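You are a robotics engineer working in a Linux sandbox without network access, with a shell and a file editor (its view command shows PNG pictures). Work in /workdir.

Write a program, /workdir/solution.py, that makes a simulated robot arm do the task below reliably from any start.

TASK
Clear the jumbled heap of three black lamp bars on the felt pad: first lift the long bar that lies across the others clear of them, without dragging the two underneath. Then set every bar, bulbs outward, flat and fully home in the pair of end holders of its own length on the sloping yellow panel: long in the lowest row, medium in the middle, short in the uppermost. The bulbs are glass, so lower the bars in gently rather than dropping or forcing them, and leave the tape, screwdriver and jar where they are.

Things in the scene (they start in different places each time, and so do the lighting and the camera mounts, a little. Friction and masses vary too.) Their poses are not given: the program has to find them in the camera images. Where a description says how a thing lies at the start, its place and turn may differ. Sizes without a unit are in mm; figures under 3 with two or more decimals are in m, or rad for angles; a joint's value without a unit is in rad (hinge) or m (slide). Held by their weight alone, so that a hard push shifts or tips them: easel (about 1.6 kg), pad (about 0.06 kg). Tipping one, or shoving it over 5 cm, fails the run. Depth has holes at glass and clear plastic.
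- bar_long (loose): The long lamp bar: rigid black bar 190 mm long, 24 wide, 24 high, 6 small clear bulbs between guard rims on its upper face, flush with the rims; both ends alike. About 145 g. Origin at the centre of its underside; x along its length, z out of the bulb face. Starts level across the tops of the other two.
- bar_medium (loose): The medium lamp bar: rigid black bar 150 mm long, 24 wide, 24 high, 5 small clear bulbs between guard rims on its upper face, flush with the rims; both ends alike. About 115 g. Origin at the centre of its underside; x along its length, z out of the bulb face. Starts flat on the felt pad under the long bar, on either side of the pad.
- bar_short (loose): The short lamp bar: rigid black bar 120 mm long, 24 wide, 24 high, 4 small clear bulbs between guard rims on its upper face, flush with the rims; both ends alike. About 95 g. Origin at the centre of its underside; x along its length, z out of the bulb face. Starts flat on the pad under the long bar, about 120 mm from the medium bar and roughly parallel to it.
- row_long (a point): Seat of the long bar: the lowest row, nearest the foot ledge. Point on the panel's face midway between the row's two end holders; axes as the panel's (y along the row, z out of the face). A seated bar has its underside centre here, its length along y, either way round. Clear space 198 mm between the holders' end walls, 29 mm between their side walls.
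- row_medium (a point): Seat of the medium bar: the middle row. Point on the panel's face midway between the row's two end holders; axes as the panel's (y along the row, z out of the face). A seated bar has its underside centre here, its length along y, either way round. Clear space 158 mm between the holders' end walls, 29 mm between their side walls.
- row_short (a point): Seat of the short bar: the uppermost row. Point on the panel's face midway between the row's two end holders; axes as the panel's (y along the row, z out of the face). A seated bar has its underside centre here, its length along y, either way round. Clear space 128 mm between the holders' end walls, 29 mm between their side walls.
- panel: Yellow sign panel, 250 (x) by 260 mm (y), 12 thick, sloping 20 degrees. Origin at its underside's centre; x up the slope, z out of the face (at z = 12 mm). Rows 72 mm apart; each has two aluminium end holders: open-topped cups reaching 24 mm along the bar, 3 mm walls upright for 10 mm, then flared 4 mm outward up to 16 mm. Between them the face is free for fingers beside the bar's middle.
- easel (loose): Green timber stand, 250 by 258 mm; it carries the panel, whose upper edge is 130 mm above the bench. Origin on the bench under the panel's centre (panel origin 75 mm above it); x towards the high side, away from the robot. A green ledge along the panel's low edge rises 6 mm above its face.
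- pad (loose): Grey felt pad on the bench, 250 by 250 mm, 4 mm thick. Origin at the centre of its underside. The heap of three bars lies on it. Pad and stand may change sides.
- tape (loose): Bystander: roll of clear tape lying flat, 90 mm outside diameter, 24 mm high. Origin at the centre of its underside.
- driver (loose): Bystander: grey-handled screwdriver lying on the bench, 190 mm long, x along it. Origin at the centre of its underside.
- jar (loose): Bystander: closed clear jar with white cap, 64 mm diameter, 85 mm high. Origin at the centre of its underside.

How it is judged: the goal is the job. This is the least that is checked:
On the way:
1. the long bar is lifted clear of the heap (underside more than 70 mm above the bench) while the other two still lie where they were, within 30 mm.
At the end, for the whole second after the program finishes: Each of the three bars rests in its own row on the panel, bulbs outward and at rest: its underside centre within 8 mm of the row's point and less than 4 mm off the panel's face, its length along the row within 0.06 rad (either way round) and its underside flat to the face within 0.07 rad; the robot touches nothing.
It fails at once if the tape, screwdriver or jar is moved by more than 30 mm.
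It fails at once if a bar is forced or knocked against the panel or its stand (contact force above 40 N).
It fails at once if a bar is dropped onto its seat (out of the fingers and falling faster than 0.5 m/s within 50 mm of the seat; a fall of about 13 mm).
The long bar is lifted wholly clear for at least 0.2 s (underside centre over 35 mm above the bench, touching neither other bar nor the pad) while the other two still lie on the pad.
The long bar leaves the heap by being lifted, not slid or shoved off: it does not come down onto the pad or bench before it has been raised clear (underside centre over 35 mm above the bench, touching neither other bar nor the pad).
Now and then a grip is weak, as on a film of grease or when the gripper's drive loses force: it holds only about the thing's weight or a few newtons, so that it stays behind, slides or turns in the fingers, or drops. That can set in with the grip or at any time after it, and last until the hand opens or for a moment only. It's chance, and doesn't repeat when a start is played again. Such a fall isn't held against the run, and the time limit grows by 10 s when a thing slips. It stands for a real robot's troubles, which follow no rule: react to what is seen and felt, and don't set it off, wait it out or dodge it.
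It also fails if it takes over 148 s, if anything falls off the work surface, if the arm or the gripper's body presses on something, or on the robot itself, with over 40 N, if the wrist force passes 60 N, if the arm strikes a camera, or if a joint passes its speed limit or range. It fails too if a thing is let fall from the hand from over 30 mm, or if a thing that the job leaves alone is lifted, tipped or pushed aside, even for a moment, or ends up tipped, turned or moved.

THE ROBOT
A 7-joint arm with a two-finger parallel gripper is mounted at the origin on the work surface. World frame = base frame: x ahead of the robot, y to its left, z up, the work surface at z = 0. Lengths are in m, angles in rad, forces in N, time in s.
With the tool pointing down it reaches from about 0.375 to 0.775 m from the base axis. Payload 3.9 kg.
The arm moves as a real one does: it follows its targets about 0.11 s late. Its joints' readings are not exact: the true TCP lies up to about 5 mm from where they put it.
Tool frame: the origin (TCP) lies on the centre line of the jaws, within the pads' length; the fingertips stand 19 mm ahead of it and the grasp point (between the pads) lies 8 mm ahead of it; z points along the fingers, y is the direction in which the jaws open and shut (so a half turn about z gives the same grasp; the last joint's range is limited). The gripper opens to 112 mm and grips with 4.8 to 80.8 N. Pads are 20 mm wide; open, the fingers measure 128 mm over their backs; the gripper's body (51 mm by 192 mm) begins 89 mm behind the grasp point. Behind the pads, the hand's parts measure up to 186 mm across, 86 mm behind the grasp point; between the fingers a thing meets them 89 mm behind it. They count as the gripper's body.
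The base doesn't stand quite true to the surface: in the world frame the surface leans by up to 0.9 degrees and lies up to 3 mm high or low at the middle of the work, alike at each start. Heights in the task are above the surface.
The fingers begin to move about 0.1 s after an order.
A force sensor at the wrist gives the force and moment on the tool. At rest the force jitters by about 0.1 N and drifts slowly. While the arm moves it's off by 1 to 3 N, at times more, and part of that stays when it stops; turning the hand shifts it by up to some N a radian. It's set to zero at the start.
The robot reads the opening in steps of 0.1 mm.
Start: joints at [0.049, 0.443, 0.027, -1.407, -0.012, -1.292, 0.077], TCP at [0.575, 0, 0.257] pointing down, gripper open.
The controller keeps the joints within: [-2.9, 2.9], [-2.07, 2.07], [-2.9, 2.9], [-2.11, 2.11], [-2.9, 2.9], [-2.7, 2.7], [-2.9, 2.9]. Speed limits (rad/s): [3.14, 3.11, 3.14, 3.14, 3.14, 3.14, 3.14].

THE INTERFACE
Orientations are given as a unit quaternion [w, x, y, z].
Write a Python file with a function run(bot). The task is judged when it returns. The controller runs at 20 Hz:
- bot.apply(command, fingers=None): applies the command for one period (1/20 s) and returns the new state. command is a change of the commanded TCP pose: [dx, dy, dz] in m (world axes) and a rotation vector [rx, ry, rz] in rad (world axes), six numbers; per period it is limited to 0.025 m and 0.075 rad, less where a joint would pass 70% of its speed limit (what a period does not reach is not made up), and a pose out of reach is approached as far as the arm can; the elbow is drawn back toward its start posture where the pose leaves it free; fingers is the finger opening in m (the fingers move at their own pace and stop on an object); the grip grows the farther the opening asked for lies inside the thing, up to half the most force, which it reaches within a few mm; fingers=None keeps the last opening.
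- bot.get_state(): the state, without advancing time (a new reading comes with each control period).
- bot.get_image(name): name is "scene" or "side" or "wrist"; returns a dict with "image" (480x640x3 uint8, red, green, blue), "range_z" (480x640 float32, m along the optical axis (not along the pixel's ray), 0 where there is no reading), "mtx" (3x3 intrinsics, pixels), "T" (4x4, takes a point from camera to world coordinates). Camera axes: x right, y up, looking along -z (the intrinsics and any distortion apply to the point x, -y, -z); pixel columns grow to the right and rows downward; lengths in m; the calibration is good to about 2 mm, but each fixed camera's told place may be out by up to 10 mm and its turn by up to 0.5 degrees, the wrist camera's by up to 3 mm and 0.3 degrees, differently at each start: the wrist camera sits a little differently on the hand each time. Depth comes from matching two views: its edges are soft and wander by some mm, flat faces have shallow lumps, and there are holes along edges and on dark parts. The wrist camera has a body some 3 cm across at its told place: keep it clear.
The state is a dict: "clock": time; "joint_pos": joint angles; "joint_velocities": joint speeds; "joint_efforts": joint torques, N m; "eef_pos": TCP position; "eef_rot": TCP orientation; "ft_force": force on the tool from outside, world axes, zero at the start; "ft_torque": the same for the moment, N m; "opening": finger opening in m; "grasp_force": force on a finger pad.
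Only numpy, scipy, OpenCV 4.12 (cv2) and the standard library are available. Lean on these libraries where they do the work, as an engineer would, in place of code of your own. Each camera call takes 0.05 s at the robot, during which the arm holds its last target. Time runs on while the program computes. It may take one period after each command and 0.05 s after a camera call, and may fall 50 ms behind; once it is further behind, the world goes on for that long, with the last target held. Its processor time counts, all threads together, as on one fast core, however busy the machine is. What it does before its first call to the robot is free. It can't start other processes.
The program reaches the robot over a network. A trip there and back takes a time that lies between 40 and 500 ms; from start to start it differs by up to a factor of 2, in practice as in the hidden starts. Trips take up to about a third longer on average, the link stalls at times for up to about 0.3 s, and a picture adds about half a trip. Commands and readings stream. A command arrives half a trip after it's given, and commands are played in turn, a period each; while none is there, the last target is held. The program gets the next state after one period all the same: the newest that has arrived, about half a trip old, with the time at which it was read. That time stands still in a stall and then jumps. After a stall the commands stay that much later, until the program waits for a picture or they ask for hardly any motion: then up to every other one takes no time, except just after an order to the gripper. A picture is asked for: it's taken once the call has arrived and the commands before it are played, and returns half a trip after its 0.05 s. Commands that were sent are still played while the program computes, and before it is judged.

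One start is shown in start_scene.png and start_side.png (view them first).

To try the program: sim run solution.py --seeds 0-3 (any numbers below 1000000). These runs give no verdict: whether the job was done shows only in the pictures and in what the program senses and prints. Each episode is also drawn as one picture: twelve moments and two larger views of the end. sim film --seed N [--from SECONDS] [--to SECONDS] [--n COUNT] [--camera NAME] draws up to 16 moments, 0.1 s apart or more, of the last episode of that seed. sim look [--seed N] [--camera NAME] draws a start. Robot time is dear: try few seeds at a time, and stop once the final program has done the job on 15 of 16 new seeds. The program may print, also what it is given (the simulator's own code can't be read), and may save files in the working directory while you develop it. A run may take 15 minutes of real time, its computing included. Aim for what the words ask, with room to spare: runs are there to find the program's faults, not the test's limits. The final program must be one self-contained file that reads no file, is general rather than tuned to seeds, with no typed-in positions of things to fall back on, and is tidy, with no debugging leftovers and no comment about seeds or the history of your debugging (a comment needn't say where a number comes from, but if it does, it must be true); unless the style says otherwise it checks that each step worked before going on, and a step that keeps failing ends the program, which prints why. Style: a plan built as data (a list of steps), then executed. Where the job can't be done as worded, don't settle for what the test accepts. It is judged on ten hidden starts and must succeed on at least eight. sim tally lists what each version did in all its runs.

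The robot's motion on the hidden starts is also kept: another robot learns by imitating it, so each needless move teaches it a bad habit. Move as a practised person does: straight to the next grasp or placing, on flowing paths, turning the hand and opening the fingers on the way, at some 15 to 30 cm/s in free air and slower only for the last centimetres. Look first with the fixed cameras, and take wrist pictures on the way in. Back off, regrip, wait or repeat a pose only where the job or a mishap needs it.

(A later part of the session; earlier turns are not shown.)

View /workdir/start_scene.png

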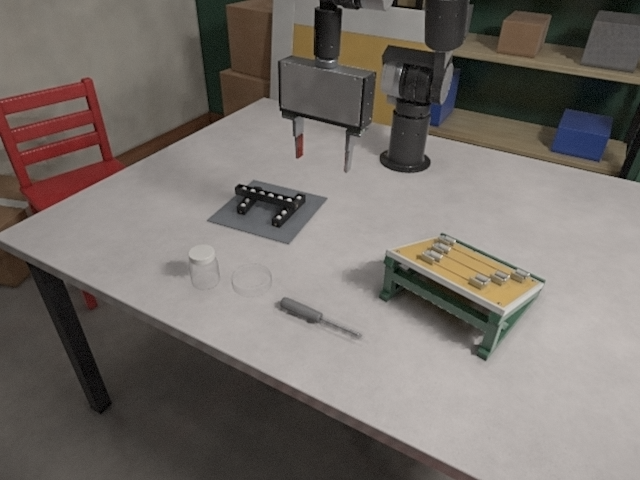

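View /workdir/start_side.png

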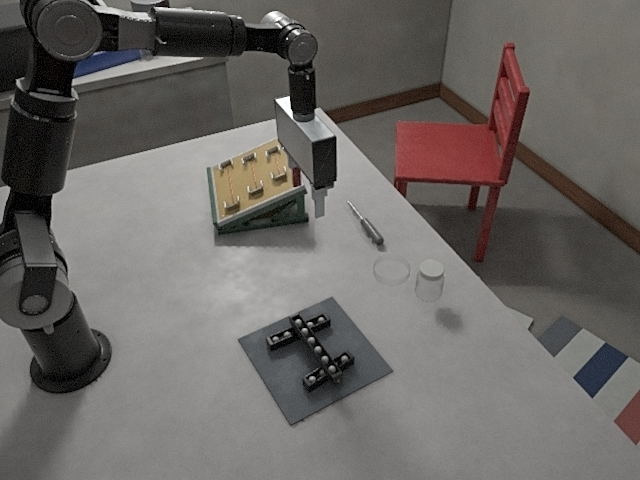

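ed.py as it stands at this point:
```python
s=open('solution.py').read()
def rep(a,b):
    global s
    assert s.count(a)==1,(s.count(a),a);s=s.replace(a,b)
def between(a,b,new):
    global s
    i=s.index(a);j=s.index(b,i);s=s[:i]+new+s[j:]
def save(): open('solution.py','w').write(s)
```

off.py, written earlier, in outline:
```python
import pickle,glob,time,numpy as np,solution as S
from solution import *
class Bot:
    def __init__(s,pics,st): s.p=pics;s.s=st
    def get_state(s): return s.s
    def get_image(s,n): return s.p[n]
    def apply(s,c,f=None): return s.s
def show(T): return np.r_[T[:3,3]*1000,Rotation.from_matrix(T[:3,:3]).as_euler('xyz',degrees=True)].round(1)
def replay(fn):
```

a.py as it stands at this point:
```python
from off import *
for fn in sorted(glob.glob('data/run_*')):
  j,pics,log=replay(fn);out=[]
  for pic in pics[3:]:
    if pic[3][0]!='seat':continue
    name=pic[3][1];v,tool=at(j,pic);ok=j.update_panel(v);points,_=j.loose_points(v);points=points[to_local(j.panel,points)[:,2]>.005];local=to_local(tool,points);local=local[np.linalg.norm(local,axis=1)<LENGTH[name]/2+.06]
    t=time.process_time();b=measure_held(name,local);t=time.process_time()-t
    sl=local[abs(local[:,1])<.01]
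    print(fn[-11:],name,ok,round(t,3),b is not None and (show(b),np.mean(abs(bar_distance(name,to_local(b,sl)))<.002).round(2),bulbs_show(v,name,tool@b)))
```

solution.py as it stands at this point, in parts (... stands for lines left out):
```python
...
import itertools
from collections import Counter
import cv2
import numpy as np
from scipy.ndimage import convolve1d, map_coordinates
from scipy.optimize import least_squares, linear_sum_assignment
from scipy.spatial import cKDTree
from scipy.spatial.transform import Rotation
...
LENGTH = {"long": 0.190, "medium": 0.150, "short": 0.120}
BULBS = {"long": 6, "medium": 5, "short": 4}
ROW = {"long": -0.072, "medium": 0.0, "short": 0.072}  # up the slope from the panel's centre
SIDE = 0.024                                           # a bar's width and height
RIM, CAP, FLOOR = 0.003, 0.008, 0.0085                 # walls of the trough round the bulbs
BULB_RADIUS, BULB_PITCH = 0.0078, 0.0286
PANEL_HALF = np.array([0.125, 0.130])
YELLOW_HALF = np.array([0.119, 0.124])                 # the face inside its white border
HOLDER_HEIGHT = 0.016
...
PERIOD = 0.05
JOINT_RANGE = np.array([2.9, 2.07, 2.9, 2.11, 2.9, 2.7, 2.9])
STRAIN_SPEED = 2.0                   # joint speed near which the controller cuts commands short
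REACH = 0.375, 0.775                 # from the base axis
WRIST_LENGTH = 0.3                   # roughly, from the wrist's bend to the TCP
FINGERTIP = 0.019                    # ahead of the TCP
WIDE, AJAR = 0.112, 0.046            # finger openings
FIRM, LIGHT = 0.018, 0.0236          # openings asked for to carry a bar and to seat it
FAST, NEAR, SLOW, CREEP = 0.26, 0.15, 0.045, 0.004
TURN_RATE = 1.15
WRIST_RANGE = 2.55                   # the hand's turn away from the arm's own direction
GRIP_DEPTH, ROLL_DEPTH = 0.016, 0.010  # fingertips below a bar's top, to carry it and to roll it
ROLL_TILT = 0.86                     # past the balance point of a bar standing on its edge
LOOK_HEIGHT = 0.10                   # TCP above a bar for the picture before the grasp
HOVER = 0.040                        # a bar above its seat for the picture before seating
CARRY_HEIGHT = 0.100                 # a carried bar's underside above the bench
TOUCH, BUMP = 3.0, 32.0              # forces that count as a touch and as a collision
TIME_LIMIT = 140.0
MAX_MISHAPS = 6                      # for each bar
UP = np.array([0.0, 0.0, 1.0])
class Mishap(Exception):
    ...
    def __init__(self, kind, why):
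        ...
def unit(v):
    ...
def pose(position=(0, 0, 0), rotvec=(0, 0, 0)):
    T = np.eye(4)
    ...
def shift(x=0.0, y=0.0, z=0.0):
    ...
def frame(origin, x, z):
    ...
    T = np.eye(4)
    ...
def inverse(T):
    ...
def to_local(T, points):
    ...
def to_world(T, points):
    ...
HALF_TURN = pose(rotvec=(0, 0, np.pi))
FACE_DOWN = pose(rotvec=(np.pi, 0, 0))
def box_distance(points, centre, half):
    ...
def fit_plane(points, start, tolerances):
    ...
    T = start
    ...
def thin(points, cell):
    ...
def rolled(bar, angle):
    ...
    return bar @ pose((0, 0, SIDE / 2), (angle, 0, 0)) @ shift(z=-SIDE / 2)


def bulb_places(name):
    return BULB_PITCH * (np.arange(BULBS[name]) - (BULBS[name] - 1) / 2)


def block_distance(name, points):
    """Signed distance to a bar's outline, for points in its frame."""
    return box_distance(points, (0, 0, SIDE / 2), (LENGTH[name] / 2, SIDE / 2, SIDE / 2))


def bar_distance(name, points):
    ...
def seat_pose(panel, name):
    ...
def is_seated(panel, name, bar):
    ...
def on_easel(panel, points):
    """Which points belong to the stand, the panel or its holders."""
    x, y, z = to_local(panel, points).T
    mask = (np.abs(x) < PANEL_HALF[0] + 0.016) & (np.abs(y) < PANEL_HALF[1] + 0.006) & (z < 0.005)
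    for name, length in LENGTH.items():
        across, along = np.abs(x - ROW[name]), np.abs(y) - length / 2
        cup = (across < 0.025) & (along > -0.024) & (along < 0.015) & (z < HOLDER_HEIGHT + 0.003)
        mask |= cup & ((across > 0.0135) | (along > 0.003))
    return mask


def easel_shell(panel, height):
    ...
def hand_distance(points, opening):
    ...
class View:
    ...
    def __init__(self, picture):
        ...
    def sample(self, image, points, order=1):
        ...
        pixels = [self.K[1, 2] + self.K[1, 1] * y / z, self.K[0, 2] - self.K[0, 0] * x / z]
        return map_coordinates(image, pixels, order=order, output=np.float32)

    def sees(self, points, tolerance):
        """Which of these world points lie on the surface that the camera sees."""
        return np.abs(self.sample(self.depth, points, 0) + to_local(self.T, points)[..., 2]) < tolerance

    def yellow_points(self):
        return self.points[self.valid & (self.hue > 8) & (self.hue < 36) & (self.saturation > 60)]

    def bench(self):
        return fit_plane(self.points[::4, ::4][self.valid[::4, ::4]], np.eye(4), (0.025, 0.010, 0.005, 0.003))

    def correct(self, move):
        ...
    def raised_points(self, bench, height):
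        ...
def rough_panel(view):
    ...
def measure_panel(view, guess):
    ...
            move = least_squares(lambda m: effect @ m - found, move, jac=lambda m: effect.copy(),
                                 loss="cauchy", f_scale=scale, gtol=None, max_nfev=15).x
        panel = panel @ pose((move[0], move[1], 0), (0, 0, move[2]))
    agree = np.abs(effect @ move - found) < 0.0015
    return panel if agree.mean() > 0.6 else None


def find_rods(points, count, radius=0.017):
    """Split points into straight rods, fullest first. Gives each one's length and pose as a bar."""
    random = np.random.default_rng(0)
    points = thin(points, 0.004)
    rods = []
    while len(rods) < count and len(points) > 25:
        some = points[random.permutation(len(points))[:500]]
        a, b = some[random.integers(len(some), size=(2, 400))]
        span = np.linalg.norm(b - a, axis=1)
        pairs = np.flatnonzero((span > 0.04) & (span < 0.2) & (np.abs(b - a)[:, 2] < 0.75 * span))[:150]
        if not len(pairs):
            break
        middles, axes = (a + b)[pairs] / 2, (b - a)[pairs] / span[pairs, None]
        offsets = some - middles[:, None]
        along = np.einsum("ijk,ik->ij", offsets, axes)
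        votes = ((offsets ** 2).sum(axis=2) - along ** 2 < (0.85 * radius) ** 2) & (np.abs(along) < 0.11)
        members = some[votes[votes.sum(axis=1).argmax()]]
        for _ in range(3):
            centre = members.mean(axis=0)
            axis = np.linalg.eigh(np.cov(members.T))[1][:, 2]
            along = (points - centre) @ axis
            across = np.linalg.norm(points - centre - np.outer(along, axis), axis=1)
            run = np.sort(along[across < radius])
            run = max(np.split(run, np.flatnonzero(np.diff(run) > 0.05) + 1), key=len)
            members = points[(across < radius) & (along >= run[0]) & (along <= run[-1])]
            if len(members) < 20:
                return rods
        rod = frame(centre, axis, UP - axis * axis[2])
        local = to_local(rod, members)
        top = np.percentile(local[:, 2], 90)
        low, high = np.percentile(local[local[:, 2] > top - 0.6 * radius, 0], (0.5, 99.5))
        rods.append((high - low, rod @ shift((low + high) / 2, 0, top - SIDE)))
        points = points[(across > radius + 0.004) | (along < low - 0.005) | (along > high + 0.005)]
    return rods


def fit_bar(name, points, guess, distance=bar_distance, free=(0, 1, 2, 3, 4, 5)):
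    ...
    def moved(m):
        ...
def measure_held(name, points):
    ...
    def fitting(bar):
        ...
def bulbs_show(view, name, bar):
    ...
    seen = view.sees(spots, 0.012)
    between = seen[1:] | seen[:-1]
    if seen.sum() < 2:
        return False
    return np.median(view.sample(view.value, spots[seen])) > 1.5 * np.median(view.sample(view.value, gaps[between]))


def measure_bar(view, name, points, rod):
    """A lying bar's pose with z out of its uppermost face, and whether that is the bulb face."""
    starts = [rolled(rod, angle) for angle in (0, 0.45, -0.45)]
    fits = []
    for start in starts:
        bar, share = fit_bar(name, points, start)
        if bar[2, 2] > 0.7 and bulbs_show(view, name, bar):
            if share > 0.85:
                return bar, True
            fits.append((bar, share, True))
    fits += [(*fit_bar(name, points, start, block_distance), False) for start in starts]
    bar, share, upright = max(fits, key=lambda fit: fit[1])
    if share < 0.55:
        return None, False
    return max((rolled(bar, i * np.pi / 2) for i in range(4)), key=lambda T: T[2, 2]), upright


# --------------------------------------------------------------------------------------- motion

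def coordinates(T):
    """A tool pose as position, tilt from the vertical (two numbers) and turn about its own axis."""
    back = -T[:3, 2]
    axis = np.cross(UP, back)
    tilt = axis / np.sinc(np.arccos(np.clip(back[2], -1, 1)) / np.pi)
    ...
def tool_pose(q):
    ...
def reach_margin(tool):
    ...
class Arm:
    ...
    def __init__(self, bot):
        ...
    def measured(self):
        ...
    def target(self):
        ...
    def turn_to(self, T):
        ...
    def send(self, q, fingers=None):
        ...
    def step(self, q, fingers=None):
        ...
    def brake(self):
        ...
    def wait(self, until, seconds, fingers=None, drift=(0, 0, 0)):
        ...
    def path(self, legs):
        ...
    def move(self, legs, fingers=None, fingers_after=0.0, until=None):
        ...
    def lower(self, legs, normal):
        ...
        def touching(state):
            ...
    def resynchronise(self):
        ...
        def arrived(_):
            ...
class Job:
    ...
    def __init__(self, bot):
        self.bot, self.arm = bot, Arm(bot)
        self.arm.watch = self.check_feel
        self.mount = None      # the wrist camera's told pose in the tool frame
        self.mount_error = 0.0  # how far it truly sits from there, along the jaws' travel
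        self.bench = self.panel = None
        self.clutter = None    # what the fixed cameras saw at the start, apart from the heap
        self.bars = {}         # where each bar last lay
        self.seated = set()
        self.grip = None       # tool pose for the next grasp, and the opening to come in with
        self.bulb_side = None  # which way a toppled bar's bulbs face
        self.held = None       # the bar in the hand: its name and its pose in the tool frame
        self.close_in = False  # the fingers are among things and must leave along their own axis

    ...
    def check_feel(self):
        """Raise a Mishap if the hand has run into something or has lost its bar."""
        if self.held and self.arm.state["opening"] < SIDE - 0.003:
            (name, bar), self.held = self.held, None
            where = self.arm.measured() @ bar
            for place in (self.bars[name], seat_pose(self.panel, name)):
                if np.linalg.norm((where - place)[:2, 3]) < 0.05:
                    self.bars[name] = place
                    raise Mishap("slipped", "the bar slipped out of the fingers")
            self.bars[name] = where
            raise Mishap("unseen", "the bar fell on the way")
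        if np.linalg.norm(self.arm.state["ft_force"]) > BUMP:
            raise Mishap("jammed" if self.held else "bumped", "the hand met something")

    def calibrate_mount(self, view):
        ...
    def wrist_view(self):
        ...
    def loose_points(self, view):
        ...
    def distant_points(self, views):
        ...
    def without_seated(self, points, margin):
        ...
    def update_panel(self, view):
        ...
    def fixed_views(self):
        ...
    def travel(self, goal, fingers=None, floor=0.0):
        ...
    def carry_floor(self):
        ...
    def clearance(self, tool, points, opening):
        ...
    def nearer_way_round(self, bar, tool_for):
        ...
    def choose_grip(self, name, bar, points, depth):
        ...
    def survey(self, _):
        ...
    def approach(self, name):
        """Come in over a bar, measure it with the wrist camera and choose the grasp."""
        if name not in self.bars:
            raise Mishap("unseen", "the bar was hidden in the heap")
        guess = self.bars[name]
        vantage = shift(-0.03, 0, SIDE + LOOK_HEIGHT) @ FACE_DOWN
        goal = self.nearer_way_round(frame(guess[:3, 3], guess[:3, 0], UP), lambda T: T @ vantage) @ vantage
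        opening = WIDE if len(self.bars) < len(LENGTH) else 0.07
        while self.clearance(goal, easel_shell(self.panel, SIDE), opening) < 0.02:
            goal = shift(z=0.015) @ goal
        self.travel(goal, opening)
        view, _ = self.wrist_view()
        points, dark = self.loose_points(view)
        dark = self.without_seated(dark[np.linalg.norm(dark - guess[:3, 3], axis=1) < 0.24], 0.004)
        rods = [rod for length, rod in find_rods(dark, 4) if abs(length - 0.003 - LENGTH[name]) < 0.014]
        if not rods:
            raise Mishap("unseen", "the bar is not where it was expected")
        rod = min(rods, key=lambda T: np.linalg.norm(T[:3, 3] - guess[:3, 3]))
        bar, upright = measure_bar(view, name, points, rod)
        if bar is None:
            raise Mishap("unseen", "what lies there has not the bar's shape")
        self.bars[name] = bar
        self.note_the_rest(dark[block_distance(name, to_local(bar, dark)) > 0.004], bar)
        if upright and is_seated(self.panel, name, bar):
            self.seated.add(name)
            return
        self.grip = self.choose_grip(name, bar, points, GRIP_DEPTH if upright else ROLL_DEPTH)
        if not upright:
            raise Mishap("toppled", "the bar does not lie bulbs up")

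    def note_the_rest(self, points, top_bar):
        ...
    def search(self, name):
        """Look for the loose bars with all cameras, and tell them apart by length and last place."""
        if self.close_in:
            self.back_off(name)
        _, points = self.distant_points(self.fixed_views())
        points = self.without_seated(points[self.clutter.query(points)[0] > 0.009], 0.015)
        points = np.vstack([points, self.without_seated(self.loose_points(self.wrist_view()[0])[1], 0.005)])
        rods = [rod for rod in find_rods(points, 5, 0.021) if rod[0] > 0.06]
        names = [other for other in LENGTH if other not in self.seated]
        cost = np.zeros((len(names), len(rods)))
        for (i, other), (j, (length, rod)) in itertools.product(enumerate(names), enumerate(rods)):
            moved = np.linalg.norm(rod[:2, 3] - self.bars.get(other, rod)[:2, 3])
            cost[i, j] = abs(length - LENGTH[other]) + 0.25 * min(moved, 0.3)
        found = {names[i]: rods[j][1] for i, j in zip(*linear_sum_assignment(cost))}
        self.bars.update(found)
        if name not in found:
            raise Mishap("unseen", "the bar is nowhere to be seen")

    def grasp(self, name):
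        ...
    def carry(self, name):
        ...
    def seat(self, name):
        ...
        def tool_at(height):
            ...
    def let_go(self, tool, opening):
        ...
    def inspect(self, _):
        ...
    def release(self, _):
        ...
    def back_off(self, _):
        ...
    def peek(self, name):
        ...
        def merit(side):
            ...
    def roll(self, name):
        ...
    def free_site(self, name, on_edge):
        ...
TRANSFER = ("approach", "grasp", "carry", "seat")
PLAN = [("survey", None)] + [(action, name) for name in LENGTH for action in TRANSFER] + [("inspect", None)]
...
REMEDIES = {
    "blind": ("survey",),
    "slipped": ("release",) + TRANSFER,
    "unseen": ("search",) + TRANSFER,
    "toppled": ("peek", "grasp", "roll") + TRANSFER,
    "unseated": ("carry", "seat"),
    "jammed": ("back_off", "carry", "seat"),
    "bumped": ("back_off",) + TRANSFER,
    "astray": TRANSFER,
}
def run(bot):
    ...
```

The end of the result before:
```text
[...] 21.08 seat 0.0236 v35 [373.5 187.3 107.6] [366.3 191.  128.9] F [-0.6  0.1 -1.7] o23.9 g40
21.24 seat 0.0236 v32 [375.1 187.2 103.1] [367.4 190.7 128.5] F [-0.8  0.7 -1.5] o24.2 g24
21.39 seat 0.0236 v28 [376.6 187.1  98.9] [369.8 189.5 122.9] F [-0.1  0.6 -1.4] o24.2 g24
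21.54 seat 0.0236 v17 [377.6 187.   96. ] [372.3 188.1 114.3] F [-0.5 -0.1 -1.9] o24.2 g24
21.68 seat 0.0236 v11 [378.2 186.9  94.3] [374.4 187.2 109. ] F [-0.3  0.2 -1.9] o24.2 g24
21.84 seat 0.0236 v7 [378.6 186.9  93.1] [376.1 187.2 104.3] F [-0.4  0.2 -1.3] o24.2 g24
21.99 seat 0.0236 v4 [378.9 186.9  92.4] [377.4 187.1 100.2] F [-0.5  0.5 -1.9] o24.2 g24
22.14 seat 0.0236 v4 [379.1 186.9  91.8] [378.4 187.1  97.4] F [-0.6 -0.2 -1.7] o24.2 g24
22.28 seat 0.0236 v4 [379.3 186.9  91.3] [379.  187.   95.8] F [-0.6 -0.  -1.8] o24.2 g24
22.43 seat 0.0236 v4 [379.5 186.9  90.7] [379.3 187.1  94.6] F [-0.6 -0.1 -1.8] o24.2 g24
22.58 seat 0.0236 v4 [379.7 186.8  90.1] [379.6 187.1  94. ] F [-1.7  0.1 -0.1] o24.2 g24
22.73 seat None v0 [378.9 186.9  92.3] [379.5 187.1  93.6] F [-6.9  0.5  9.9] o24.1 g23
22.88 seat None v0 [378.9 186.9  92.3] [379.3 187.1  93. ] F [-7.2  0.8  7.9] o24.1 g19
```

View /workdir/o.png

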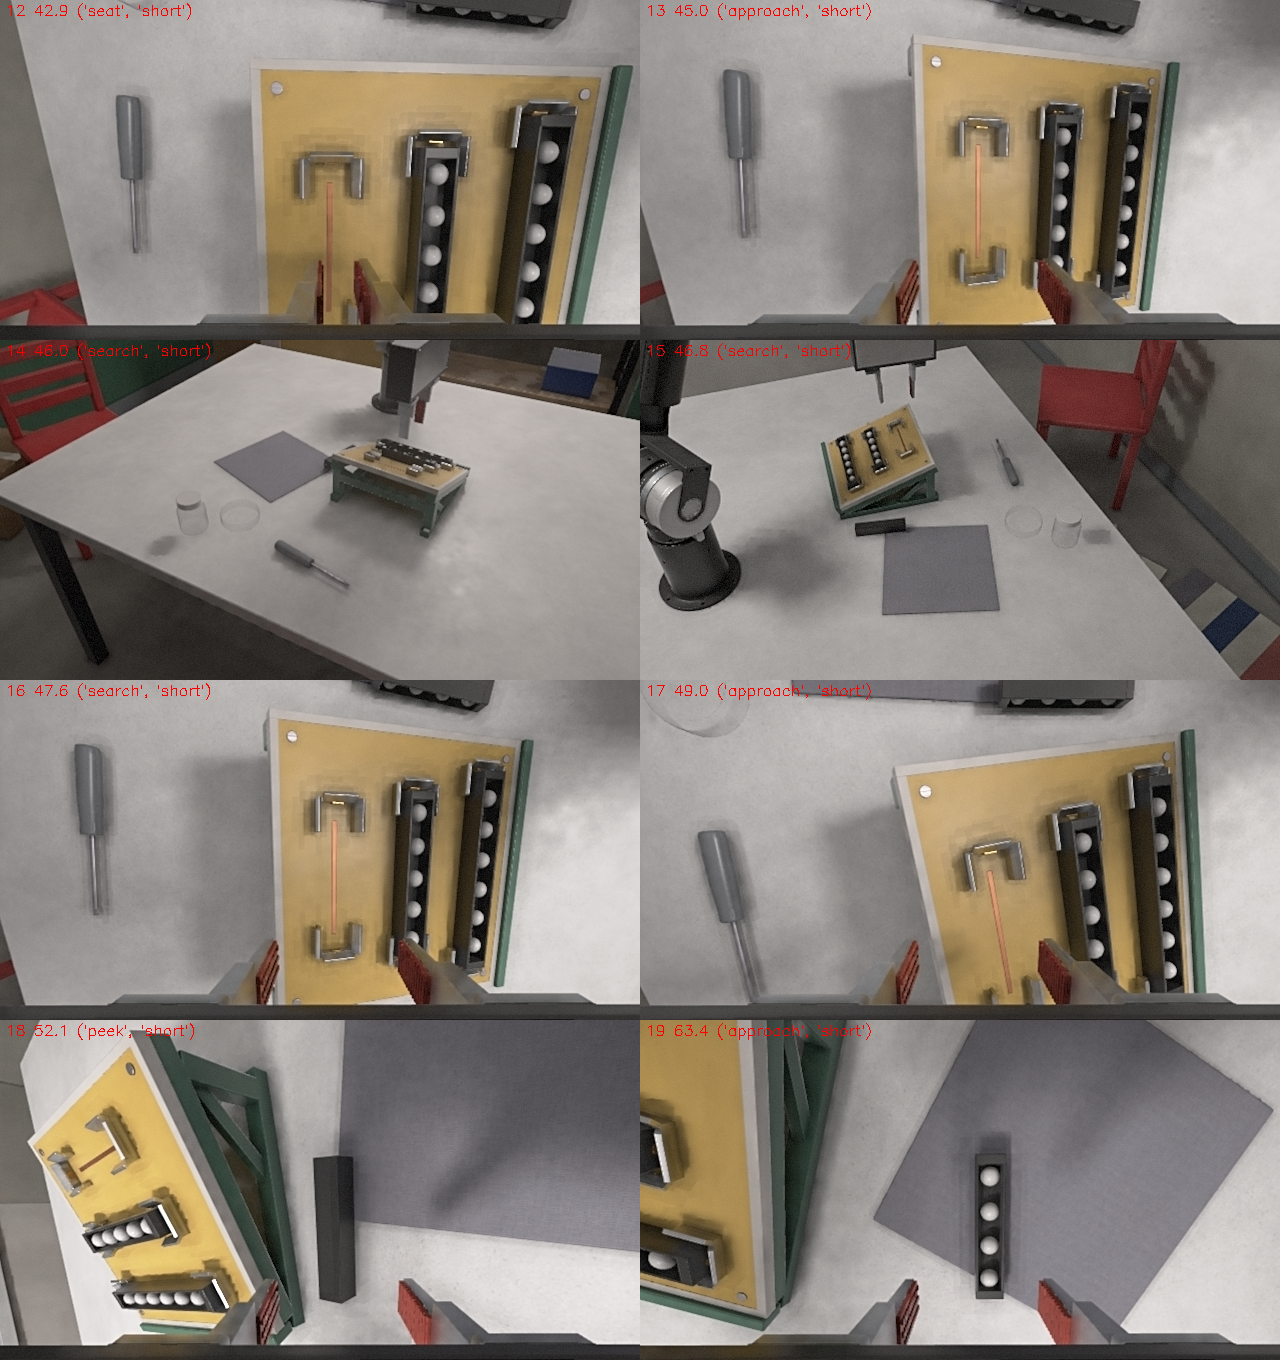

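```bash
cd /workdir; python3 - <<'E'
from ed import *
rep('def find_rods(points, count, radius=0.017):','def find_rods(points, count, radius=0.017, gap=0.05):')
rep('np.diff(run) > 0.05','np.diff(run) > gap')
between("def measure_bar(","# --------------------------------------------------------------------------------------- motion",'''def fit_upright(view, name, points, length, rod):
    """The bar's pose if it lies bulbs up somewhere along this rod, which may take in a neighbour."""
    near = points[np.linalg.norm(to_local(rod, points)[:, 1:] - (0, SIDE / 2), axis=1) < 0.025]
    some = near[::1 + len(near) // 800]
    slack = max(length - LENGTH[name], 0) / 2 + 0.004
    caps = np.outer((-1, 1), (LENGTH[name] / 2 - CAP / 2, 0, 0)) + (0, 0, SIDE)
    for angle in (0, 0.4, -0.4):
        starts = [rolled(rod, angle) @ shift(x) for x in np.arange(-slack, slack + 0.001, 0.003)]
        start = max(starts, key=lambda T: np.sum(np.abs(bar_distance(name, to_local(T, some))) < 0.002))
        bar, share = fit_bar(name, near, start)
        if share > 0.78 and bar[2, 2] > 0.7 and bulbs_show(view, name, bar):
            if all(np.sum(np.linalg.norm(near - cap, axis=1) < 0.003) > 2 for cap in to_world(bar, caps)):
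                return bar
    return None


def fit_toppled(name, points, length, rod):
    """The bar's pose, with z out of its uppermost face, if this rod is a plain face of it."""
    if length > LENGTH[name] + SIDE + 0.01:
        return None
    bar, share = max((fit_bar(name, points, rolled(rod, angle), block_distance) for angle in (0, 0.45, -0.45)),
                     key=lambda fit: fit[1])
    return max((rolled(bar, i * np.pi / 2) for i in range(4)), key=lambda T: T[2, 2]) if share > 0.75 else None


def find_bar(view, name, points, dark, guess):
    """The pose of the bar nearest the guess, and whether it lies bulbs up."""
    rods = [rod for rod in find_rods(dark, 4, gap=0.015) if rod[0] > LENGTH[name] - 0.012]
    rods.sort(key=lambda rod: np.linalg.norm((rod[1] - guess)[:2, 3]) + 2 * abs(rod[0] - LENGTH[name]))
    for length, rod in rods:
        bar = fit_upright(view, name, points, length, rod)
        if bar is not None:
            return bar, True
        bar = fit_toppled(name, points, length, rod)
        if bar is not None:
            return bar, False
    return None, False


''')
between("        rods = [rod for length, rod in find_rods(dark, 4)","        self.bars[name] = bar\n",'''        bar, upright = find_bar(view, name, points, dark, guess)
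        if bar is None:
            raise Mishap("unseen", "the bar is not where it was expected")
''')
between("            where = self.arm.measured() @ bar","        if np.linalg.norm(self.arm.state[\"ft_force\"]) > BUMP",'''            where = self.arm.measured() @ bar
            if self.close_in:
                self.bars[name] = where
            if np.linalg.norm((where - self.bars[name])[:2, 3]) < 0.05:
                raise Mishap("slipped", "the bar slipped out of the fingers")
            self.trails[name] = np.linspace(self.bars[name][:3, 3], where[:3, 3], 20)
            raise Mishap("unseen", "the bar fell on the way")
''')
rep('''        self.seated = set()
''','''        self.trails = {}       # the way along which a missing bar fell
        self.seated = set()
''')
rep('''        self.bars[name] = bar
        self.note''','''        self.bars[name] = bar
        self.trails.pop(name, None)
        self.note''')
between("        _, points = self.distant_points(self.fixed_views())","        found = {names",'''        _, points = self.distant_points(self.fixed_views())
        wrist, _ = self.wrist_view()
        points = points[(self.clutter.query(points)[0] > 0.009) & ~wrist.covers(points)]
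        points = np.vstack([self.without_seated(points, 0.02), self.without_seated(self.loose_points(wrist)[1], 0.006)])
        rods = [rod for rod in find_rods(points, 6, 0.021, gap=0.025) if rod[0] > 0.06]
        names = [other for other in LENGTH if other not in self.seated]
        cost = np.zeros((len(names), len(rods)))
        for (i, other), (j, (length, rod)) in itertools.product(enumerate(names), enumerate(rods)):
            places = self.trails.get(other, self.bars.get(other, rod)[None, :3, 3])
            moved = np.linalg.norm((places - rod[:3, 3])[:, :2], axis=1).min()
            cost[i, j] = abs(length - LENGTH[other]) + 0.4 * moved + 0.005 * j
''')
rep('''    def yellow_points(self):''','''    def covers(self, points):
        """Which of these world points lie in the picture with nothing in front of them."""
        return self.sample(self.depth, points, 0) > np.maximum(-to_local(self.T, points)[..., 2] - 0.025, 0)

    def yellow_points(self):''')
save()
E
cat > a.py <<'E'
from off import *
import sys
fr=S.find_rods;fb=S.fit_bar;LOG=[]
def fr2(*a,**k):
    r=fr(*a,**k);LOG.append([(round(float(L),3),(T[:3,3]*1e3).round().tolist()) for L,T in r]);return r
def fb2(*a,**k):
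    r=fb(*a,**k);LOG.append(('B' if len(a)>3 else 'U')+'%.2f'%r[1]);return r
S.find_rods=fr2;S.fit_bar=fb2
for fn in (sys.argv[1:] or sorted(glob.glob('data/run_*'))):
  j,pics,log=replay(fn);j.travel=lambda *a,**k:0;j.arm.wait=lambda *a,**k:True
  for i,pic in enumerate(pics):
    act,name=pic[3];LOG.clear();t=time.process_time()
    if i<3 or pic[0]!='wrist': j.bot.p[pic[0]]=pic[1];continue
    v,tool=at(j,pic)
    if act=='seat': j.update_panel(v)
    j.seated={n for n in list(LENGTH)[:list(LENGTH).index(name)]} if name else set()
    if act in('approach','search'):
        try: getattr(j,act)(name);r='ok'
        except Mishap as m:r=str(m)
        if len(sys.argv)>1 or r!='ok' or len([l for l in LOG if isinstance(l,str)])>1: print(fn[-11:],i,act,name,r,show(j.bars[name]),LOG,round(time.process_time()-t,2))
        else: print([l for l in LOG if isinstance(l,str)][0],end=' ')
E
OMP_NUM_THREADS=1 python3 a.py data/run_92* data/run_9602863.pkl data/run_9624600.pkl | cut -c1-420;OMP_NUM_THREADS=1 python3 a.py | grep -v 96 | cut -c1-300
```

```text
9292269.pkl 3 approach long ok [611.8 249.3  28.1  -0.6  -0.7 108.7] [[(0.192, [611.0, 250.0, 25.0]), (0.086, [645.0, 316.0, 3.0]), (0.071, [584.0, 192.0, 1.0]), (0.194, [606.0, 255.0, 3.0])], 'U0.96', [(0.153, [610.0, 315.0, 3.0]), (0.124, [610.0, 193.0, 2.0])]] 0.07
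9292269.pkl 5 approach medium ok [ 610.6  314.5    5.     0.4   -0.5 -175.2] [[(0.156, [609.0, 314.0, 2.0]), (0.124, [608.0, 190.0, 2.0]), (0.062, [642.0, 173.0, -12.0])], 'U0.96'] 0.06
9292269.pkl 7 approach short ok [609.6 192.9   3.3  -0.3  -0.5 179.9] [[(0.124, [608.0, 193.0, 1.0])], 'U0.94'] 0.05
9293932.pkl 3 approach long ok [ 510.6 -239.3   21.6   -4.1   -0.1 -139.2] [[(0.196, [511.0, -242.0, 19.0]), (0.094, [519.0, -302.0, -5.0]), (0.125, [534.0, -172.0, -4.0]), (0.168, [494.0, -246.0, -5.0])], 'U0.94', [(0.153, [492.0, -290.0, -4.0]), (0.124, [534.0, -173.0, -3.0])]] 0.07
9293932.pkl 5 approach medium ok [ 490.1 -288.5   -3.1   -4.6   -1.2  158. ] [[(0.156, [489.0, -289.0, -5.0]), (0.123, [533.0, -170.0, -3.0])], 'U0.94'] 0.06
9293932.pkl 7 approach short ok [ 534.  -171.5   -1.6   -5.3   -0.8  158.2] [[(0.125, [533.0, -172.0, -3.0])], 'U0.95'] 0.06
9602863.pkl 3 approach long the bar is not where it was expected [565.  218.3  25.8  -0.   -0.4  93.1] [[(0.154, [575.0, 153.0, 2.0]), (0.183, [563.0, 213.0, 25.0]), (0.186, [753.0, 160.0, -4.0]), (0.061, [604.0, 277.0, 2.0])], 'U0.96', 'U0.95', 'U0.95', 'B0.36', 'B0.34', 'B0.38', 'U0.57', 'U0.63', 'U0.77', 'B0.69', 'B0.62', 'B0.67'] 0.36
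9602863.pkl 6 search long ok [ 573.2  149.3    1.1    0.    -0.7 -179.2] [[(0.162, [573.0, 149.0, 1.0]), (0.129, [569.0, 278.0, 0.0]), (0.184, [505.0, 33.0, -1.0]), (0.139, [578.0, 178.0, -6.0])]] 0.05
9602863.pkl 7 approach long ok [498.7  41.2   0.7   2.3   2.  -95.8] [[(0.208, [500.0, 48.0, -1.0]), (0.062, [748.0, 97.0, -3.0]), (0.034, [548.0, 144.0, 1.0])], 'U0.95'] 0.06
9602863.pkl 10 search long ok [502.   63.1  -0.8   0.    1.4 -96.4] [[(0.24, [502.0, 63.0, -1.0]), (0.118, [596.0, 151.0, 1.0]), (0.125, [571.0, 276.0, 3.0]), (0.066, [749.0, 100.0, -3.0]), (0.151, [567.0, -281.0, 37.0]), (0.149, [625.0, 154.0, 114.0])]] 0.05
9602863.pkl 11 approach long ok [498.   41.3   0.7  -1.    1.9 -95.7] [[(0.209, [500.0, 49.0, -1.0]), (0.031, [548.0, 145.0, 1.0])], 'U0.95'] 0.05
9602863.pkl 14 search long ok [502.3  61.3  -0.8   0.    1.4 -96.9] [[(0.237, [502.0, 61.0, -1.0]), (0.114, [597.0, 152.0, 2.0]), (0.132, [569.0, 277.0, 2.0]), (0.063, [750.0, 97.0, -3.0])]] 0.04
9602863.pkl 15 approach long ok [497.8  41.2   0.7  -2.4   1.9 -95.8] [[(0.209, [500.0, 48.0, -1.0]), (0.032, [549.0, 144.0, 1.0])], 'U0.96'] 0.06
9602863.pkl 18 search long ok [503.   63.3  -1.   -0.    1.4 -97.1] [[(0.24, [503.0, 63.0, -1.0]), (0.129, [570.0, 276.0, 3.0]), (0.114, [597.0, 151.0, 1.0]), (0.058, [749.0, 96.0, -3.0])]] 0.05
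9602863.pkl 19 approach long the bar is not where it was expected [503.   63.3  -1.   -0.    1.4 -97.1] [[(0.155, [575.0, 153.0, 1.0]), (0.108, [505.0, 82.0, 2.0]), (0.108, [574.0, 276.0, 2.0])]] 0.02
9602863.pkl 22 search long ok [500.9  33.2  -0.3   0.    1.2 -93.9] [[(0.159, [573.0, 152.0, 2.0]), (0.185, [501.0, 33.0, -0.0]), (0.129, [570.0, 278.0, 2.0]), (0.154, [755.0, 177.0, -5.0])]] 0.05
9602863.pkl 23 approach long the bar is not where it was expected [500.9  33.2  -0.3   0.    1.2 -93.9] [[(0.154, [577.0, 156.0, 0.0]), (0.1, [504.0, -6.0, -3.0]), (0.05, [509.0, 117.0, 2.0])]] 0.02
9602863.pkl 26 search long ok [505.1  56.5  -1.    0.    1.4 -95.8] [[(0.228, [505.0, 57.0, -1.0]), (0.114, [597.0, 156.0, 0.0]), (0.124, [574.0, 281.0, 3.0])]] 0.05
9602863.pkl 27 approach long the bar is not where it was expected [505.1  56.5  -1.    0.    1.4 -95.8] [[(0.155, [577.0, 156.0, 0.0]), (0.094, [505.0, -6.0, -3.0]), (0.106, [564.0, 276.0, 2.0]), (0.048, [508.0, 117.0, 2.0])]] 0.02
9624600.pkl 3 approach long ok [ 491.  -147.2   24.7   -0.1    0.5 -103.5] [[(0.196, [491.0, -148.0, 22.0]), (0.095, [557.0, -113.0, -2.0]), (0.057, [438.0, -200.0, -1.0]), (0.211, [491.0, -155.0, -2.0])], 'U0.94', [(0.156, [530.0, -97.0, -1.0]), (0.123, [469.0, -214.0, -1.0])]] 0.06
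9624600.pkl 6 search long ok [ 445.2    4.9   49.9    0.    32.6 -108.6] [[(0.156, [538.0, -95.0, -2.0]), (0.191, [445.0, 5.0, 50.0]), (0.125, [477.0, -213.0, -2.0]), (0.124, [784.0, 79.0, -2.0]), (0.173, [338.0, 233.0, 29.0]), (0.091, [442.0, 26.0, 30.0])]] 0.05
9624600.pkl 7 approach long ok [ 431.2   -0.3   53.6   11.    31.4 -109. ] [[(0.202, [428.0, -3.0, 49.0]), (0.158, [532.0, -98.0, -2.0]), (0.14, [323.0, 135.0, 27.0]), (0.077, [437.0, -23.0, 12.0])], 'U0.94'] 0.06
9624600.pkl 9 approach medium ok [527.  -98.1   1.3  -3.9  -1.  150.1] [[(0.155, [526.0, -99.0, -1.0]), (0.123, [466.0, -214.0, 0.0])], 'U0.96'] 0.04
9624600.pkl 11 approach short ok [ 466.4 -213.6   -0.1   -3.5   -1.1  151.2] [[(0.125, [465.0, -214.0, -3.0])], 'U0.95'] 0.05
9624600.pkl 13 approach short the bar does not lie bulbs up [408.1  -6.5   3.3  -0.8   2.5 164.9] [[(0.111, [413.0, -1.0, 5.0])], 'U0.71', 'U0.84', 'U0.85', 'B0.89', 'B0.78', 'B0.89'] 0.2
9624600.pkl 16 search short ok [415.2  -5.    4.7   0.    0.6 164.3] [[(0.188, [797.0, 114.0, -3.0]), (0.138, [415.0, -5.0, 5.0]), (0.181, [329.0, 155.0, 29.0]), (0.103, [533.0, 137.0, 5.0])]] 0.04
9624600.pkl 17 approach short the bar does not lie bulbs up [407.4  -5.8   3.3  -1.2   2.7 165. ] [[(0.12, [409.0, 0.0, 5.0]), (0.119, [327.0, 125.0, 27.0])], 'U0.86', 'U0.86', 'U0.91', 'B0.91', 'B0.78', 'B0.91'] 0.18
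9624600.pkl 19 approach short ok [ 432.   -99.5    2.1   -4.3   -0.7 -167.8] [[(0.124, [431.0, -100.0, 0.0]), (0.094, [325.0, 114.0, 30.0])], 'U0.95'] 0.05
Traceback (most recent call last):
  File "/workdir/a.py", line 20, in <module>
    if len(sys.argv)>1 or r!='ok' or len([l for l in LOG if isinstance(l,str)])>1: print(fn[-11:],i,act,name,r,show(j.bars[name]),LOG,round(time.process_time()-t,2))
                                                                                                                    ~~~~~~^^^^^^
KeyError: 'medium'
```

```bash
cd /workdir; python3 - <<'E'
from ed import *
rep('''    def covers(self''','''    def sees_through(self, points):
        """The share of these world points behind which the camera sees something farther off."""
        return np.mean(self.sample(self.depth, points, 0) + to_local(self.T, points)[..., 2] > 0.008)

    def covers(self''')
rep('''    slack = max(length - LENGTH[name], 0) / 2 + 0.004
    caps = np.outer((-1, 1), (LENGTH[name] / 2 - CAP / 2, 0, 0)) + (0, 0, SIDE)
''','''    slack = abs(length - LENGTH[name]) / 2 + 0.004
    caps = [top_face([end * (LENGTH[name] - CAP) / 2]) for end in (-1, 1)]
''')
rep("            if all(np.sum(np.linalg.norm(near - cap, axis=1) < 0.003) > 2 for cap in to_world(bar, caps)):","            if all(view.sees_through(to_world(bar, cap)) < 0.5 for cap in caps):")
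between("def fit_toppled","def find_bar",'''def fit_toppled(view, name, points, length, rod):
    """The bar's pose, with z out of its uppermost face, if this rod is a plain face of it."""
    if not -0.012 < length - LENGTH[name] < SIDE + 0.01:
        return None
    bar, share = max((fit_bar(name, points, rolled(rod, angle), block_distance) for angle in (0, 0.45, -0.45)),
                     key=lambda fit: fit[1])
    bar = max((rolled(bar, i * np.pi / 2) for i in range(4)), key=lambda T: T[2, 2])
    face = to_world(bar, top_face(np.linspace(-0.45, 0.45, 12) * LENGTH[name]))
    return bar if share > 0.7 and view.sees_through(face) < 0.15 else None


''')
rep("fit_toppled(name, points, length, rod)\n        if","fit_toppled(view, name, points, length, rod)\n        if")
rep("if rod[0] > LENGTH[name] - 0.012]","if rod[0] > LENGTH[name] - 0.025]")
rep('''def block_distance(''','''def top_face(stations):
    """Points across a bar's upper face, at these places along it."""
    return np.array([(x, y, SIDE) for x in stations for y in np.linspace(-0.008, 0.008, 5)])


def block_distance(''')
rep('''    mask = (np.abs(x) < PANEL_HALF[0] + 0.016) & (np.abs(y) < PANEL_HALF[1] + 0.006) & (z < 0.005)
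''','''    ledge = x < 0.003 - PANEL_HALF[0]
    mask = (np.abs(x) < PANEL_HALF[0] + 0.018) & (np.abs(y) < PANEL_HALF[1] + 0.006) & (z < 0.005 + 0.004 * ledge)
''')
save()
E
OMP_NUM_THREADS=1 python3 a.py data/run_9602863.pkl data/run_9624600.pkl | grep approach| cut -c1-300;OMP_NUM_THREADS=1 python3 a.py | grep -v '^96' | cut -c1-300
(cat solution.py tail.py inject.py; echo "DROPS=[(('carry','long'),24),(('carry','medium'),36),(('carry','short'),14)]") > devd.py; sim run devd.py --seeds 8-10 | grep -v 'grasp\|held\|picture'
```

```text
9602863.pkl 3 approach long ok [562.4 218.   27.6   0.1  -0.5  92.8] [[(0.154, [575.0, 153.0, 2.0]), (0.183, [563.0, 213.0, 25.0]), (0.186, [753.0, 160.0, -4.0]), (0.061, [604.0, 277.0, 2.0])], 'U0.96', [(0.154, [576.0, 153.0, 1.0]), (0.123, [573.0, 277.0, 2.0])]] 0.07
9602863.pkl 7 approach long ok [498.3  41.1   0.6   0.8   2.  -95.5] [[(0.196, [500.0, 54.0, -1.0]), (0.062, [749.0, 97.0, -3.0]), (0.034, [548.0, 144.0, 1.0])], 'U0.95'] 0.06
9602863.pkl 11 approach long ok [498.   41.3   0.7  -1.    1.9 -95.7] [[(0.209, [500.0, 49.0, -1.0]), (0.031, [548.0, 145.0, 1.0])], 'U0.95'] 0.06
9602863.pkl 15 approach long ok [497.8  41.2   0.7  -2.4   1.9 -95.8] [[(0.209, [500.0, 48.0, -1.0]), (0.032, [549.0, 144.0, 1.0])], 'U0.96'] 0.07
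9602863.pkl 19 approach long the bar is not where it was expected [503.   63.3  -1.   -0.    1.4 -97.1] [[(0.155, [575.0, 153.0, 1.0]), (0.108, [505.0, 82.0, 2.0]), (0.108, [574.0, 276.0, 2.0])]] 0.03
9602863.pkl 23 approach long the bar is not where it was expected [500.9  33.2  -0.3   0.    1.2 -93.9] [[(0.154, [577.0, 156.0, 0.0]), (0.1, [504.0, -6.0, -3.0]), (0.05, [509.0, 117.0, 2.0])]] 0.03
9602863.pkl 27 approach long the bar is not where it was expected [505.1  56.5  -1.    0.    1.4 -95.8] [[(0.155, [577.0, 156.0, 0.0]), (0.094, [505.0, -6.0, -3.0]), (0.106, [564.0, 276.0, 2.0]), (0.048, [508.0, 117.0, 2.0])]] 0.03
9624600.pkl 3 approach long ok [ 491.  -147.2   24.7   -0.1    0.5 -103.5] [[(0.196, [491.0, -148.0, 22.0]), (0.095, [557.0, -113.0, -2.0]), (0.057, [438.0, -200.0, -1.0]), (0.211, [491.0, -155.0, -2.0])], 'U0.94', [(0.156, [530.0, -97.0, -1.0]), (0.123, [469.0, -214.0, -1.0])]] 0.06
9624600.pkl 7 approach long ok [ 431.3   -0.3   53.7   11.4   31.4 -109. ] [[(0.202, [428.0, -3.0, 49.0]), (0.158, [532.0, -98.0, -1.0]), (0.092, [313.0, 113.0, 10.0]), (0.066, [435.0, -30.0, 6.0])], 'U0.93'] 0.06
9624600.pkl 9 approach medium ok [527.  -98.1   1.3  -3.9  -1.  150.1] [[(0.155, [526.0, -99.0, -1.0]), (0.123, [466.0, -214.0, 0.0])], 'U0.96'] 0.05
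9624600.pkl 11 approach short ok [ 466.4 -213.6   -0.1   -3.5   -1.1  151.2] [[(0.125, [465.0, -214.0, -3.0])], 'U0.95'] 0.06
9624600.pkl 13 approach short the bar does not lie bulbs up [408.1  -6.5   3.3  -0.8   2.5 164.9] [[(0.111, [413.0, -1.0, 5.0])], 'U0.72', 'U0.81', 'U0.85', 'B0.89', 'B0.78', 'B0.89'] 0.2
9624600.pkl 17 approach short the bar does not lie bulbs up [407.4  -5.8   3.3  -1.2   2.7 165. ] [[(0.12, [409.0, 0.0, 5.0])], 'U0.86', 'U0.86', 'U0.91', 'B0.91', 'B0.78', 'B0.91'] 0.18
9624600.pkl 19 approach short ok [ 432.   -99.5    2.1   -4.3   -0.7 -167.8] [[(0.124, [431.0, -101.0, 0.0])], 'U0.95'] 0.05
U0.96 U0.96 U0.94 U0.94 U0.94 U0.95 U0.95 U0.95 U0.96 U0.95 U0.96 U0.96 U0.94 U0.93 U0.95 U0.95 U0.95 U0.96 U0.96 U0.94 U0.96 U0.96 U0.95 U0.93 U0.94 U0.96 
seed 8: ran (29.31 s, 0.73 s of it while the program computed)
  peaks (forces smoothed over 0.04 s; joint_speed as a share of its limit): {'wrist_N': 14.73, 'joint_speed': 0.58}
  printed:
        7.5 carry long F 16.0 grip min 0
    7.7 s, carry long: the bar fell on the way
        9.2 search long F 1.0 
    11.3 s, approach long: the bar is not where it was expected
       12.8 search long F 0.4 
    14.2 s, approach long: the bar is not where it was expected
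       15.7 search long F 0.6 
    17.7 s, approach long: the bar is not where it was expected
       19.2 search long F 0.2 
    20.9 s, approach long: the bar is not where it was expected
       22.4 search long F 0.4 
    24.2 s, approach long: the bar is not where it was expected
       25.7 search long F 0.1 
    27.7 s, approach long: the bar is not where it was expected
    Giving up: this keeps failing.
    data/run_9738832.pkl
seed 9: ran (38.55 s, 1.27 s of it while the program computed)
  peaks (forces smoothed over 0.04 s; joint_speed as a share of its limit): {'wrist_N': 16.08, 'joint_speed': 0.51}
  printed:
        8.1 carry long F 16.6 grip min 0
    8.3 s, carry long: the bar fell on the way
        9.9 search long F 0.5 
    12.1 s, approach long: the bar is not where it was expected
       13.7 search long F 0.8 
    15.1 s, approach long: the bar is not where it was expected
       16.7 search long F 0.5 
    18.1 s, approach long: the bar is not where it was expected
       19.7 search long F 0.5 
    21.1 s, approach long: the bar is not where it was expected
       22.7 search long F 0.2 
    24.1 s, approach long: the bar does not lie bulbs up
    36.9 s, approach long: the bar does not lie bulbs up
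    Giving up: this keeps failing.
    data/run_9743085.pkl
seed 10: stopped at 109.97 s: the program stopped with an error, or used up its computing time (109.97 s, 1.1 s of it while the program computed)
  peaks (forces smoothed over 0.04 s; joint_speed as a share of its limit): {'wrist_N': 45.96, 'joint_speed': 0.67}
  printed:
    Traceback (most recent call last):
      File "/workdir/devd.py", line 995, in run
        fn='data/run_%d.pkl'%(int(time.time()*1000)%10000000); pickle.dump((b.pics,b.log),open(fn,'wb')); print(fn)
                                                               ~~~~~~~~~~~^^^^^^^^^^^^^^^^^^^^^^^^^^^^^^
    OSError: [Errno 27] File too large
        7.8 carry long F 3.8 grip min 0
    8.0 s, carry long: the bar fell on the way
        9.7 search long F 0.5 
    11.8 s, approach long: the bar does not lie bulbs up
       29.1 carry long F 3.6 grip min 40
       32.7 seat long F 4.2 grip med 28
       41.0 carry medium F 3.4 grip min 0
       41.5 seat medium F 0.3 grip med 0
    41.7 s, seat medium: the bar fell on the way
       43.4 search medium F 0.3 
    49.4 s, approach medium: the bar is not where it was expected
       51.1 search medium F 0.1 
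    53.3 s, approach medium: the bar does not lie bulbs up
    66.0 s, approach medium: the bar does not lie bulbs up
       82.6 carry medium F 7.1 grip min 39
       84.9 seat medium F 3.0 grip med 39
    85.1 s, seat medium: the bar does not come to rest on its seat (gap 8 mm)
       85.9 carry medium F 17.1 grip min 13
       89.3 seat medium F 15.7 grip med 13
       96.4 carry short F 5.1 grip min 0
    96.6 s, carry short: the bar fell on the way
       98.3 search short F 0.1 
      104.8 carry short F 3.3 grip min 40
      108.2 seat short F 16.2 grip med 14
            seat offset long [-2.2, 2.7, -0.3, -1.8, 0.1, 0.3]
            seat offset medium [-0.2, 2.9, -0.5, -2.0, 0.1, 0.1]
            seat offset short [-0.4, 3.2, -0.2, 2.1, -0.1, -0.1]
      109.8 inspect None F 16.2 
    All three bars are seated.
3 run
Traceback (most recent call last):
  File "/workdir/a.py", line 21, in <module>
    else: print([l for l in LOG if isinstance(l,str)][0],end=' ')
                ~~~~~~~~~~~~~~~~~~~~~~~~~~~~~~~~~~~~~^^^
IndexError: list index out of range
```

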